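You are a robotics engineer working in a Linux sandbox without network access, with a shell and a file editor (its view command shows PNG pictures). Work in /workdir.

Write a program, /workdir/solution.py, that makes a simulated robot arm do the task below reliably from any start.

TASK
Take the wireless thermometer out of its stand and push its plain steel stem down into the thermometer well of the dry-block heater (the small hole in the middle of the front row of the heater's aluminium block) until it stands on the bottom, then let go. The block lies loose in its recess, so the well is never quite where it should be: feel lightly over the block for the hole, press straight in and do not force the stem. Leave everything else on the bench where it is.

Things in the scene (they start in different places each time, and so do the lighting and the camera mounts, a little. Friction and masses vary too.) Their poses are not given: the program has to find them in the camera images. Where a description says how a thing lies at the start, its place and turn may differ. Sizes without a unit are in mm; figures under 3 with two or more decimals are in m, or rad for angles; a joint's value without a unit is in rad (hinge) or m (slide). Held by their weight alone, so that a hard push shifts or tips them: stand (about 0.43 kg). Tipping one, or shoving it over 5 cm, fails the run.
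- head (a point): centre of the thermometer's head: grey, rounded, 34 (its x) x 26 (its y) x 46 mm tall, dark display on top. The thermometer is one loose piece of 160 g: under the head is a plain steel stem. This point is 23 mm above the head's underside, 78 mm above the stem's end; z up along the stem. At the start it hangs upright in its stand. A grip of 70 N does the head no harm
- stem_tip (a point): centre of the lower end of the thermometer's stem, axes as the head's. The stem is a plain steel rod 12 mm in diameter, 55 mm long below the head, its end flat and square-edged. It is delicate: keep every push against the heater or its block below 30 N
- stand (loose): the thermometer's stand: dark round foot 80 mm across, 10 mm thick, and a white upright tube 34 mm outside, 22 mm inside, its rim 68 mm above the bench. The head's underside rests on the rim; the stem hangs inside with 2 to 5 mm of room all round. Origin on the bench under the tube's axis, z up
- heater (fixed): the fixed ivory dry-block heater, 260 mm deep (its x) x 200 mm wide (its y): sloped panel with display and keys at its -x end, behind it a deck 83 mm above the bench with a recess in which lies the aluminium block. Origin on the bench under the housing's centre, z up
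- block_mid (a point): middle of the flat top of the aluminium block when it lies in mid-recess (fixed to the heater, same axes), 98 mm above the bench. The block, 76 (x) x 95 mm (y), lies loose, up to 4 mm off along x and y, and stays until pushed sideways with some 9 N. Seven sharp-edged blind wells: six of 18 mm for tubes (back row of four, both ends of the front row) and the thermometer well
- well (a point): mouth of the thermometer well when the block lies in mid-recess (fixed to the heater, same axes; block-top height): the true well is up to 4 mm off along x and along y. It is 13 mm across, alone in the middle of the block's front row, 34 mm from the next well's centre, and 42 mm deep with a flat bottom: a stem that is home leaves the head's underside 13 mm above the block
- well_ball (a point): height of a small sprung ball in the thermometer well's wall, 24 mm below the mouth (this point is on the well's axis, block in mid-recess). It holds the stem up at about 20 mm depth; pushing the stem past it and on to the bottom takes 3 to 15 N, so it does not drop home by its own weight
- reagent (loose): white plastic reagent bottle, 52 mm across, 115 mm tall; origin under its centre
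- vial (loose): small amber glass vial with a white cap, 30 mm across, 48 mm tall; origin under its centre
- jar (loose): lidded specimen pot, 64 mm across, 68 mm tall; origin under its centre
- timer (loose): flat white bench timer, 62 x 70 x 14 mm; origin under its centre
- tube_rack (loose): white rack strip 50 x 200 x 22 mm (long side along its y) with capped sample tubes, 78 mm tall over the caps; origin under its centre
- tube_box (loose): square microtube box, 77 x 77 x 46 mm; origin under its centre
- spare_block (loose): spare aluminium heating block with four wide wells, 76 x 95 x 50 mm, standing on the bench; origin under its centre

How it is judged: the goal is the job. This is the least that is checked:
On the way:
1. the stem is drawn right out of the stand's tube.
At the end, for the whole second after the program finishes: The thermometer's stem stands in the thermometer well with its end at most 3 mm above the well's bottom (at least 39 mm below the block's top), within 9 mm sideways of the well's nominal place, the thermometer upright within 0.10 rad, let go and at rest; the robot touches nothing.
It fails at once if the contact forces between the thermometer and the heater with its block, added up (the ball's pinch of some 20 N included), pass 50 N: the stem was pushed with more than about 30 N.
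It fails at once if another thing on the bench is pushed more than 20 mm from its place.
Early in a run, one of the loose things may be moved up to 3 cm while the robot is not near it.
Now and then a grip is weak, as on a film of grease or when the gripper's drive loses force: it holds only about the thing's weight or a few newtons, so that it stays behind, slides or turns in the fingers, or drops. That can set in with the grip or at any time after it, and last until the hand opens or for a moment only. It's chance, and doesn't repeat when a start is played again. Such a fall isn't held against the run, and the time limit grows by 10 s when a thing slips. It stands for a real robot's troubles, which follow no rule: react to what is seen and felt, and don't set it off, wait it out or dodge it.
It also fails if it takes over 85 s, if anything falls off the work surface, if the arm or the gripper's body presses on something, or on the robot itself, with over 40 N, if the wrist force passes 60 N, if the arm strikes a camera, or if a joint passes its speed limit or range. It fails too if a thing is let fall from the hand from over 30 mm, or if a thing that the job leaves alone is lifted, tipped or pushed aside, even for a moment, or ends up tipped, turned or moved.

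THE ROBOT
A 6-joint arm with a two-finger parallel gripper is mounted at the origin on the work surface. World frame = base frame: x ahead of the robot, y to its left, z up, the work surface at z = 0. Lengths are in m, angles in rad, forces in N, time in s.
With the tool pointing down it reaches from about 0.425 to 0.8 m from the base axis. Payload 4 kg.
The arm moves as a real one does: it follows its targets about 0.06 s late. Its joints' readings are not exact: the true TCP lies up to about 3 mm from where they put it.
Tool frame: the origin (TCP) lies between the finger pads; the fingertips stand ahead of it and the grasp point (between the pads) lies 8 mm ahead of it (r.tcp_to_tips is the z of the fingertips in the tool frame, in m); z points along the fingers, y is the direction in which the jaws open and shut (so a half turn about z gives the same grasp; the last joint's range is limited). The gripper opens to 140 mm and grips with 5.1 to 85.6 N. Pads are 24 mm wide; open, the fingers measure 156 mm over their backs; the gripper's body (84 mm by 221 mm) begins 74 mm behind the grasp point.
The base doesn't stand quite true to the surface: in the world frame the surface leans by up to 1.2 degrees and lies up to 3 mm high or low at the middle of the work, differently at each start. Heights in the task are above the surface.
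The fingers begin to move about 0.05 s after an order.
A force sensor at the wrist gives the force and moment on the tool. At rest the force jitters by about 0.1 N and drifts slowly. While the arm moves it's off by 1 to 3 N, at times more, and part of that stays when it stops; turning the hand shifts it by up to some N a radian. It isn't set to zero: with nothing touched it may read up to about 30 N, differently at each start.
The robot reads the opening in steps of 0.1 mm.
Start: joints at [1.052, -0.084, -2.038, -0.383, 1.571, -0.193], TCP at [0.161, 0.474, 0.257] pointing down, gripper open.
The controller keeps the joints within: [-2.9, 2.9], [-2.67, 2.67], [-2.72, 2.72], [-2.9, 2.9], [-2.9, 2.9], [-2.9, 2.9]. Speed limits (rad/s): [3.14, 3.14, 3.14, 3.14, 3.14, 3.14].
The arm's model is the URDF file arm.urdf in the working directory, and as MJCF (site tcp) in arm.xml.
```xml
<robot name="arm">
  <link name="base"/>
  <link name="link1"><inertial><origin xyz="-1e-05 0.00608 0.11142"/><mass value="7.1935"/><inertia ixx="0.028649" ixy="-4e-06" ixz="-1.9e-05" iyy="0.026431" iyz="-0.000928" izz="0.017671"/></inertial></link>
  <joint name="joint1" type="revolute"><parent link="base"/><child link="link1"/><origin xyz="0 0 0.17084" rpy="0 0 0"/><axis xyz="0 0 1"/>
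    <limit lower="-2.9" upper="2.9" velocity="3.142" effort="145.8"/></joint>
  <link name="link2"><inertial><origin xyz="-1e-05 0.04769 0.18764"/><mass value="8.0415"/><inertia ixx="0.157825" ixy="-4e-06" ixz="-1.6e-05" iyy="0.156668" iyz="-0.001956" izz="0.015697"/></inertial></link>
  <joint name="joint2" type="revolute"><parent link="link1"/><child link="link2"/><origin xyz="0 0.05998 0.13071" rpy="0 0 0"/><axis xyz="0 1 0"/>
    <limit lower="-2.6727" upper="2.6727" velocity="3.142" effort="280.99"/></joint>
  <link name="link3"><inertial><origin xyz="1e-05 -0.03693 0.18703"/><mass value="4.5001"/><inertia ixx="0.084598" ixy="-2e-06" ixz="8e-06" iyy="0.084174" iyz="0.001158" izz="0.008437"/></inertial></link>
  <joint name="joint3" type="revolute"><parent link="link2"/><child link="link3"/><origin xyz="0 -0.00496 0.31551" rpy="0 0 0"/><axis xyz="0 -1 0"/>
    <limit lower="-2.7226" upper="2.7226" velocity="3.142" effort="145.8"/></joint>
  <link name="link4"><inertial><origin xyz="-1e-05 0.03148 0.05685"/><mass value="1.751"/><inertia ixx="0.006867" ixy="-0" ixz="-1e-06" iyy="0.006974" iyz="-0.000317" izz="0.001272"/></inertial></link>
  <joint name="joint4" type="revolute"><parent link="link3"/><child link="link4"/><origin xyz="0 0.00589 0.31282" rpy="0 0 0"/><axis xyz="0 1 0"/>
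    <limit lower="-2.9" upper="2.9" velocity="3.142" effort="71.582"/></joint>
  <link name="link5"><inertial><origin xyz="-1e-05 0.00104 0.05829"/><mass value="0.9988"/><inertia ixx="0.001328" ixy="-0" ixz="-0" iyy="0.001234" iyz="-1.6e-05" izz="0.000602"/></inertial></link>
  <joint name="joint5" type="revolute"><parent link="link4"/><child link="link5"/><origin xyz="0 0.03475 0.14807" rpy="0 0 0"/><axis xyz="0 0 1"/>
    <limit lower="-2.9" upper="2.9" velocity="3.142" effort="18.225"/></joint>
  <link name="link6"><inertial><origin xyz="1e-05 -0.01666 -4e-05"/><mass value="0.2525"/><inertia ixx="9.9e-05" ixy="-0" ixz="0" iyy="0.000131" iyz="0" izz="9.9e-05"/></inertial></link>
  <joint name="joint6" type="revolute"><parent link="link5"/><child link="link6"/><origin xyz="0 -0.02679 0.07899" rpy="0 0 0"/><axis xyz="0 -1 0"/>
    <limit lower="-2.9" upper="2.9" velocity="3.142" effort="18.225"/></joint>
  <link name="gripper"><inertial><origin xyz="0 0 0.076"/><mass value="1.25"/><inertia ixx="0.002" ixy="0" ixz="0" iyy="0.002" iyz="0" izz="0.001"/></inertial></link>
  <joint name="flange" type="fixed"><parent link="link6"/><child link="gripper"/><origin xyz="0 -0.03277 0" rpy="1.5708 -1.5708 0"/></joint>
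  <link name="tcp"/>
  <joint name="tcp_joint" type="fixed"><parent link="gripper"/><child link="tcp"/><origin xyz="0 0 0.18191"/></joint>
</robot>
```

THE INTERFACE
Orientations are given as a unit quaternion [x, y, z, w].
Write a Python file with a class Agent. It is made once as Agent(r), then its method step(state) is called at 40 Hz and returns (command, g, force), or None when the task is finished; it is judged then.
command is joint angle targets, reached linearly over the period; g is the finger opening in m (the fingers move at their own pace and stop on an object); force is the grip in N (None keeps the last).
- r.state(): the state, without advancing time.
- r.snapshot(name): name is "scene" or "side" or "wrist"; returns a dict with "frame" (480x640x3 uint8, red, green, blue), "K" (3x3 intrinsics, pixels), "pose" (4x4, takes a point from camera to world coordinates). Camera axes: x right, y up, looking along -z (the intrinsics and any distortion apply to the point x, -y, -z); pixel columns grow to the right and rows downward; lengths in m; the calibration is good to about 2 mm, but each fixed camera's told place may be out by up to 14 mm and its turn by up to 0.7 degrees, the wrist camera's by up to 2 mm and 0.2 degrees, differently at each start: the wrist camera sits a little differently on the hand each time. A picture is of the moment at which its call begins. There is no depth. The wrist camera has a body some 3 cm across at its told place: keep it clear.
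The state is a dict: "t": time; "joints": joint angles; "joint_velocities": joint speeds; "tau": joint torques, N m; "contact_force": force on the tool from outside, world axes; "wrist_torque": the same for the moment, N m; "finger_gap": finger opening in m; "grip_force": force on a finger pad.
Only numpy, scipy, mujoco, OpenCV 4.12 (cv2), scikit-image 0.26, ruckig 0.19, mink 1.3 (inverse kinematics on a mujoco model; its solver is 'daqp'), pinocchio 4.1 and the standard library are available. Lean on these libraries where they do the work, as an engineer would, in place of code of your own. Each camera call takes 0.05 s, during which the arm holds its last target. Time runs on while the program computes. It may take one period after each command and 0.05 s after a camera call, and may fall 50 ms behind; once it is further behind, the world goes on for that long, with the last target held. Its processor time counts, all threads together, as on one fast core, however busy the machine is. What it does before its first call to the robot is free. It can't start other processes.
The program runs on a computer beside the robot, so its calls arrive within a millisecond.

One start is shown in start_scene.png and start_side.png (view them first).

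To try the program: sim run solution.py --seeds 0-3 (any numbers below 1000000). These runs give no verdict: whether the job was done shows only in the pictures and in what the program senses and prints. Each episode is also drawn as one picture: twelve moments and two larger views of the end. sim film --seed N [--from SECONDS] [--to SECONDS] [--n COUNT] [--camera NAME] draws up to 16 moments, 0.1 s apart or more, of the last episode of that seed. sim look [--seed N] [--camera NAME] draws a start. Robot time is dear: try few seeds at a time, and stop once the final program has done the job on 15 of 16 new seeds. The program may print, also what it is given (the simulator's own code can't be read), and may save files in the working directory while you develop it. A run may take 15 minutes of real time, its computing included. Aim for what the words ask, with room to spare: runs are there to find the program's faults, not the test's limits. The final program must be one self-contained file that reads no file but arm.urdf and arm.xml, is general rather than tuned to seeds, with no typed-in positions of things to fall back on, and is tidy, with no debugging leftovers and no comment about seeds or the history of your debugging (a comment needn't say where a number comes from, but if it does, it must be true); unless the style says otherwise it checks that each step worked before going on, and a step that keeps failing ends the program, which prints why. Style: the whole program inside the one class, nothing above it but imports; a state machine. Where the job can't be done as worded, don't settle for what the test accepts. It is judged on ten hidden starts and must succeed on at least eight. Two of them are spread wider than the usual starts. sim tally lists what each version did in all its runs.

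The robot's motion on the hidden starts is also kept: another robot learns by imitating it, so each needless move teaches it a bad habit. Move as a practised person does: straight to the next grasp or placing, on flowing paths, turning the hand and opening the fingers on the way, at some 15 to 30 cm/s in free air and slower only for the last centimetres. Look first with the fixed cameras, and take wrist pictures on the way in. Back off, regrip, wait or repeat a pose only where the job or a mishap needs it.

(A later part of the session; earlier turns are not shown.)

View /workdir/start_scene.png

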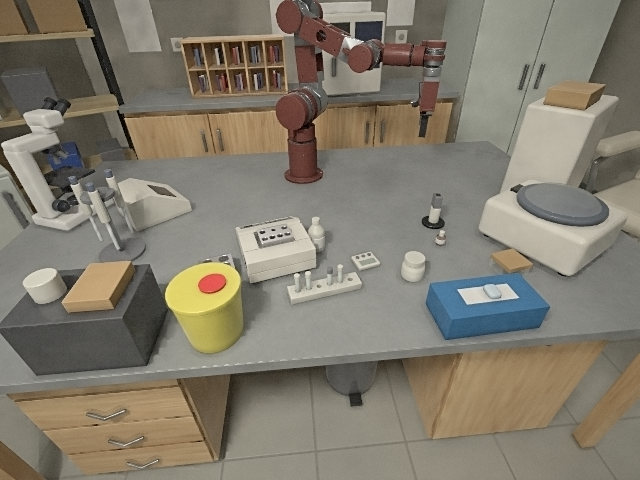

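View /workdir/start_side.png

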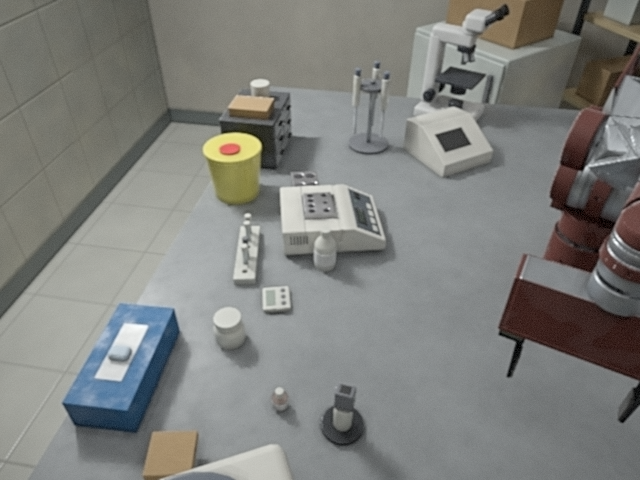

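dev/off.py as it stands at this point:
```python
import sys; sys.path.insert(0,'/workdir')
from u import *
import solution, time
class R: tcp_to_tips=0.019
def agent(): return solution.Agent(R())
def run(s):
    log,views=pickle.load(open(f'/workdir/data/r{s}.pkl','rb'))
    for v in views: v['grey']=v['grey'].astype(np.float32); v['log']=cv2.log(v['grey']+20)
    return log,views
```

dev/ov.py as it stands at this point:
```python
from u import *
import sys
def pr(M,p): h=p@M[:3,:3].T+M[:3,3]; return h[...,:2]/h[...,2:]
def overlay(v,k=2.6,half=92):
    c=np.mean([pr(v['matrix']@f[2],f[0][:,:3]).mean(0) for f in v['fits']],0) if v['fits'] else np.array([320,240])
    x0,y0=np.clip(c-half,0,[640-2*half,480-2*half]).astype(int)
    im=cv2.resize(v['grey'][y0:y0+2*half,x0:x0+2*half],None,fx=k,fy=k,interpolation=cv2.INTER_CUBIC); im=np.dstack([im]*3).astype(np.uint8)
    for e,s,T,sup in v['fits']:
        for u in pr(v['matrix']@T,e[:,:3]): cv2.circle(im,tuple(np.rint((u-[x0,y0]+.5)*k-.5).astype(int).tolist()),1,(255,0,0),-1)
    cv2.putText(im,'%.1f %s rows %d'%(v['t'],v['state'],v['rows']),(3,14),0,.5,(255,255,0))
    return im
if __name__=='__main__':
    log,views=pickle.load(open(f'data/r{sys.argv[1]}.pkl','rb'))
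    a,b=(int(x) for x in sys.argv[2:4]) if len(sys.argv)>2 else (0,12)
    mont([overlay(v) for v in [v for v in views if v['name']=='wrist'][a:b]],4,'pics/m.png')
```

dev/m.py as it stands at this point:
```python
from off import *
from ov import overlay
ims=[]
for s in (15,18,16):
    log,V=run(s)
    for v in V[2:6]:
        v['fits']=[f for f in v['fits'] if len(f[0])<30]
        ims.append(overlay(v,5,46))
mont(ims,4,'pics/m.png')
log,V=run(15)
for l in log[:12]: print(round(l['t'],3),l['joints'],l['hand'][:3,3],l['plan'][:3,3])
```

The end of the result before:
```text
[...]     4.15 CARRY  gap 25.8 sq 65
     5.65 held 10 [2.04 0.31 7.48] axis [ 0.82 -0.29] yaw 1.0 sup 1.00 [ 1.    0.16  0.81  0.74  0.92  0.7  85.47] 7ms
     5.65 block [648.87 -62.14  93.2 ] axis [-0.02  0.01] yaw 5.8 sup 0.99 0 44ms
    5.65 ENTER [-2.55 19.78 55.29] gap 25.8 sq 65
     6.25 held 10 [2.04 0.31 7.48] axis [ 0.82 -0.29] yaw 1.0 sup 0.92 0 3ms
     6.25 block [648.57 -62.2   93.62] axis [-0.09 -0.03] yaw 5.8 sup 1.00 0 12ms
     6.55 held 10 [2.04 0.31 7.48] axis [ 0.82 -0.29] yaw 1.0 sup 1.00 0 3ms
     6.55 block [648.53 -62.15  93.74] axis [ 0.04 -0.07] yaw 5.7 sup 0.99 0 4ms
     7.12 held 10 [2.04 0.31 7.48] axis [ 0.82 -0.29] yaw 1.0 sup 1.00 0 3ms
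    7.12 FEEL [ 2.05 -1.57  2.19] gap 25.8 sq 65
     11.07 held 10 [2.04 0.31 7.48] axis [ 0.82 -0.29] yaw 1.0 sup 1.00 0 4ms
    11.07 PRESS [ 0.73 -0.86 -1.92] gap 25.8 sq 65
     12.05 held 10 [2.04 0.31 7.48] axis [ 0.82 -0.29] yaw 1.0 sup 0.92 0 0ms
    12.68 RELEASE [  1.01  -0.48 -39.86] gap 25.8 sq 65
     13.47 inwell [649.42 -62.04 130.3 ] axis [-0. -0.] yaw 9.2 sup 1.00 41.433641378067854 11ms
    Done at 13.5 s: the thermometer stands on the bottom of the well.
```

```bash
cd /workdir; cat > dev/m.py <<'E'
from off import *
from ov import overlay
log,V=run(20)
S=[v for v in V if v['state']=='SEEK']
mont([np.dstack([v['grey'][:350].astype(np.uint8)]*3) for v in S[:4]],2,'pics/m.png')
log,V=run(21)
ims=[]
for v in [v for v in V if 'held' in v][:4]:
    v['grey']=v['grey'].astype(np.uint8)
    a=agent(); v['fits']=[(np.vstack([a.display,a.stem_end,a.band]),None,v['hand']@v['held'],1)]
    ims.append(overlay(v,3.5,65))
mont(ims,4,'pics/m2.png')
E
python dev/m.py
```

View /workdir/pics/m.png

View /workdir/pics/m2.png

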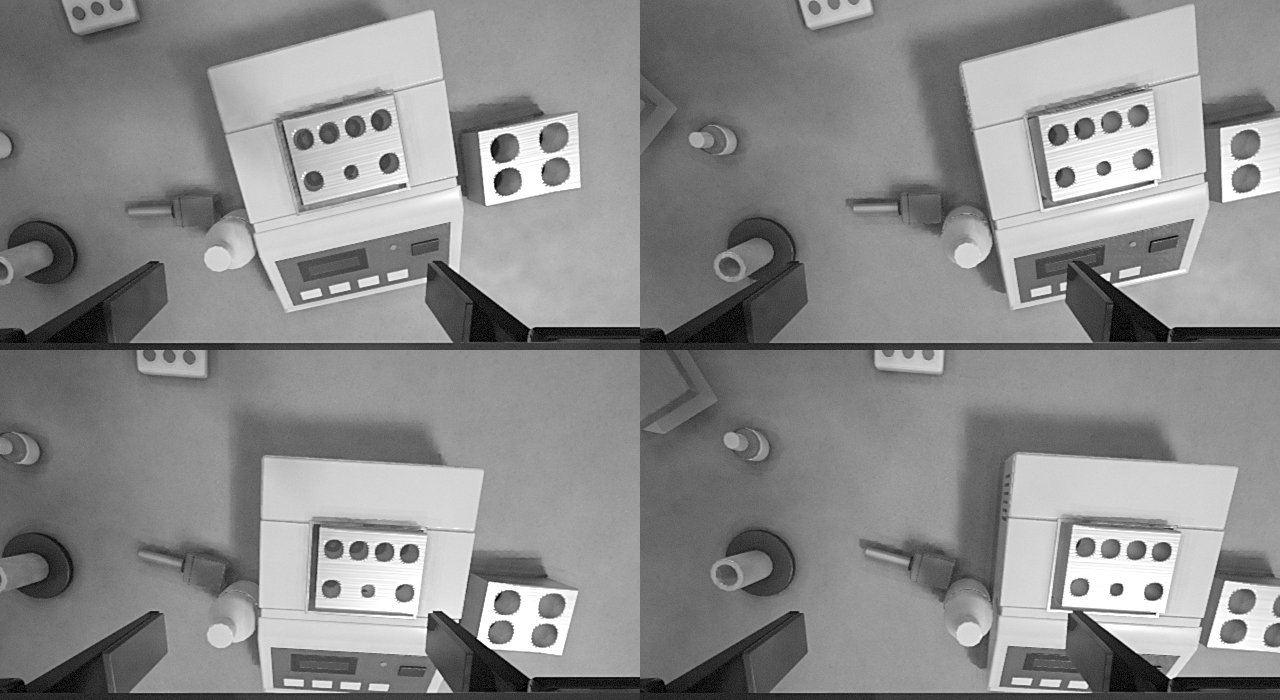

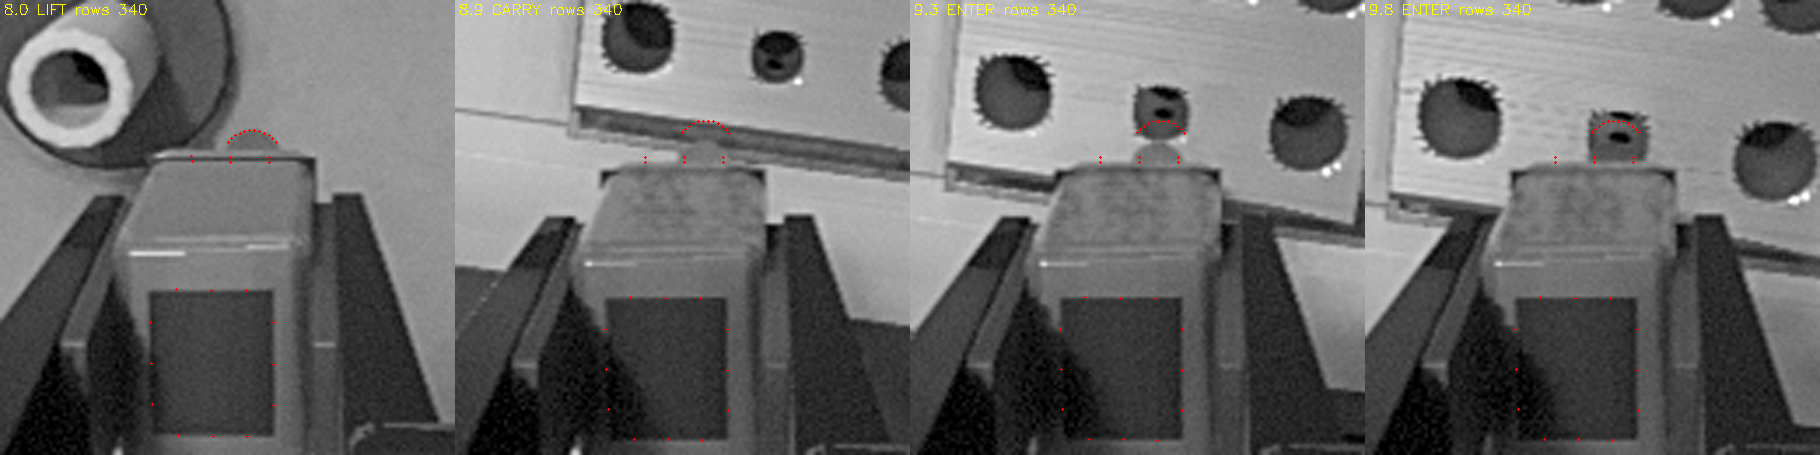

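```bash
cd /workdir; cp data/r20.pkl data/dropA.pkl; cat > dev/ly.py <<'E'
from off import *
import glob
a=agent()
def mk(shot):
    g=cv2.cvtColor(shot['frame'],cv2.COLOR_RGB2GRAY).astype(np.float32)
    return dict(grey=g,log=cv2.log(g+20),matrix=P(shot),camera=shot['pose'],rows=342)
def line(start,end,count,kind):
    half=np.subtract(end,start)/(2*count); return [(*(start+(2*i+1)*half),*half,kind) for i in range(count)]
def model(w,hk,ver):
    top=.023; E=[]
    for s in (1,-1):
        E+=line((s*top,-s*w*.8,0),(s*top,s*w*.8,0),4,hk)+line((s*top*.85,s*w,0),(-s*top*.85,s*w,0),6,hk)
        E+=line((.028,s*.005,0),(.076,s*.005,0),9,0)
        E+=line((-.014,s*.004,0),(.008,s*.004,0),4,2)
        if ver>0: E+=line((.088,s*.005,0),(.1,s*.005,0),2,2)+line((.04,s*.017,0),(.08,s*.017,0),3,2)
    E+=line((.078,-.004,0),(.078,.004,0),3,0)
    E=np.array(E); E[:,0]-=.0275; return E
sets=[]
log,V=pickle.load(open('data/dropA.pkl','rb')); S=[v for v in V if v['state']=='SEEK']
for v in S: v['grey']=v['grey'].astype(np.float32); v['log']=cv2.log(v['grey']+20)
for k in range(0,8,2): sets.append((S[k:k+2],np.array([.44,.12]),.012))
for f in sorted(glob.glob('data/drop_*')):
    v=mk(pickle.load(open(f,'rb'))[0]); sets.append(([v],v['camera'][:2,3]-[.03,0],.018))
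yaws=np.arange(36)*np.pi/18
for hk,ver in ((1,0),(1,1),(0,1)):
    print(hk,ver)
    for views,c,z in sets:
        o=''
        for zz in (z,z+.08,z+.097):
            sc,p,y=a._match(views,model(.017,hk,ver),yaws,c,zz,.16,.003); o+='  %.2f %s %3d'%(sc,(p[:2]*1e3).round(),np.degrees(y))
        print(o)
E
python dev/ly.py
cat > dev/bd.py <<'E'
from off import *
import itertools
a=agent()
def line(start,end,count,kind):
    half=np.subtract(end,start)/(2*count); return [(*(start+(2*i+1)*half),*half,kind) for i in range(count)]
def band(y,n): return np.array(line((.01735,-y,-.014),(.01735,y,-.014),n,1)+line((.01655,y,-.014),(.01655,-y,-.014),n,1))
corner=np.array([r for s in (1,-1) for r in line((.01735,s*.012-.0008,-.014),(.01735,s*.012+.0008,-.014),1,1)])
pitch=np.arange(-.5,.5,.003); turns=a._shift(np.c_[0*pitch,0*pitch,0*pitch,0*pitch,pitch,0*pitch]); turns[:,:3,3]=.023*(a.UP-turns[:,:3,2])
res={}
for s in (12,13,14,15,16,17,18,22):
    log,V=run(s); H=[v for v in V if 'held' in v and v['state'] in('LIFT','CARRY','ENTER','FEEL')]
    for v in H:
        poses=v['hand']@v['held']@turns
        def valley(e,c,w):
            sc=a._scores(v,e,poses,c,w); n=len(e)//2; return np.minimum(sc[:,:n],sc[:,n:][:,::-1]).mean(1)
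        C={'now':a._scores(v,band(.009,3),poses,.3,.7).mean(1),'val':valley(band(.009,3),.15,.7),'val5':valley(band(.0125,5),.2,.7),'cor':a._scores(v,corner,poses,.5,1.1).min(1)}
        C['both']=C['val5']+C['cor']
        for k,sc in C.items():
            i=sc.argmax(); res.setdefault(k,[]).append((pitch[i]*101,sc[i],sc[np.abs(pitch-pitch[i])>.02].max()))
for k,r in res.items():
    r=np.array(r); ok=np.abs(r[:,0])<2; print(k,ok.mean(),r[ok,0].mean(),r[ok,0].std(),'min best',r[ok,1].min(),'margin',np.sort(r[ok,1]-r[ok,2])[:4])
log,V=run(21); v=[v for v in V if 'held' in v][1]; poses=v['hand']@v['held']@turns
sc=valley(band(.0125,5),.2,.7)+a._scores(v,corner,poses,.5,1.1).min(1); print(pitch[sc.argmax()]*101,sc.max())
E
python dev/bd.py
```

```text
1 0
  0.47 [590.  24.] 290  0.44 [560.   6.] 270  0.39 [551.  75.] 270
  0.51 [566. -24.] 109  0.49 [554.  18.] 109  0.48 [554.  30.] 109
  0.48 [500. 120.] 170  0.46 [359.  -6.]  90  0.42 [524.  87.] 180
  0.48 [449. 228.] 260  0.51 [557.  33.] 109  0.50 [557.  21.] 109
  0.49 [393. -81.]  20  0.58 [606.  81.]  90  0.54 [615.  24.]  80
  0.45 [ 557. -129.]  10  0.47 [ 383. -162.]  10  0.51 [434. -96.] 200
  0.55 [ 444. -199.]  20  0.56 [ 477. -112.]  80  0.50 [ 606. -154.] 270
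  0.48 [ 396. -144.]  40  0.48 [ 567. -147.]  59  0.48 [ 561. -159.] 270
1 1
  0.38 [587.  81.]  70  0.28 [545.  72.] 260  0.25 [488.  -9.] 280
  0.47 [566. -27.] 109  0.42 [557.  12.] 109  0.41 [572.  24.] 290
  0.33 [536. 123.]  20  0.26 [557. -15.] 109  0.20 [377.  63.] 180
  0.43 [566. -33.] 109  0.45 [578.  24.] 290  0.41 [575.  33.] 290
  0.46 [ 633. -117.] 260  0.47 [609. -36.] 119  0.48 [606. -33.] 119
  0.30 [671. 135.] 160  0.34 [512. -15.] 109  0.35 [515. -12.] 109
  0.38 [693. -97.] 100  0.45 [ 669. -157.] 239  0.45 [ 666. -166.] 239
  0.32 [441. -21.] 109  0.42 [ 567. -147.]  59  0.39 [ 567. -138.]  59
0 1
  0.30 [437. 189.]  80  0.23 [491.  36.] 180  0.20 [536. -36.] 290
  0.31 [566. -27.] 109  0.28 [557.  12.] 109  0.27 [572.  24.] 290
  0.30 [323.  81.] 180  0.25 [494.  69.]  10  0.21 [500.  66.]  10
  0.43 [431. 186.]  80  0.29 [560.  12.] 109  0.26 [575.  30.] 290
  0.34 [ 432. -150.] 290  0.34 [606.  81.]  90  0.35 [615. -75.] 270
  0.45 [494. -30.] 119  0.31 [662. 102.] 160  0.30 [659.  96.] 160
  0.31 [ 648. -229.]  59  0.32 [ 669. -157.] 239  0.34 [624. -79.]   0
  0.47 [483. -63.] 109  0.31 [ 489. -135.] 350  0.31 [ 489. -129.] 350
now 1.0 -0.24655882352936712 0.5406878620672483 min best 0.4279358386993408 margin [0.0068 0.1176 0.14   0.1525]
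val 1.0 -0.24655882352936712 0.5254919370947166 min best 0.6124457716941833 margin [0.1965 0.2383 0.2426 0.2522]
val5 1.0 0.038617647058868415 0.5776171139057578 min best 0.505568265914917 margin [0.3357 0.3446 0.3774 0.3891]
cor 0.9705882352941176 0.18363636363640864 0.7319009213532163 min best 0.09315141290426254 margin [0.004  0.0892 0.0906 0.1058]
both 1.0 0.08317647058828022 0.5736851191350144 min best 0.4443279206752777 margin [0.2609 0.8014 0.9489 1.0889]
6.46400000000005 1.4935646
```

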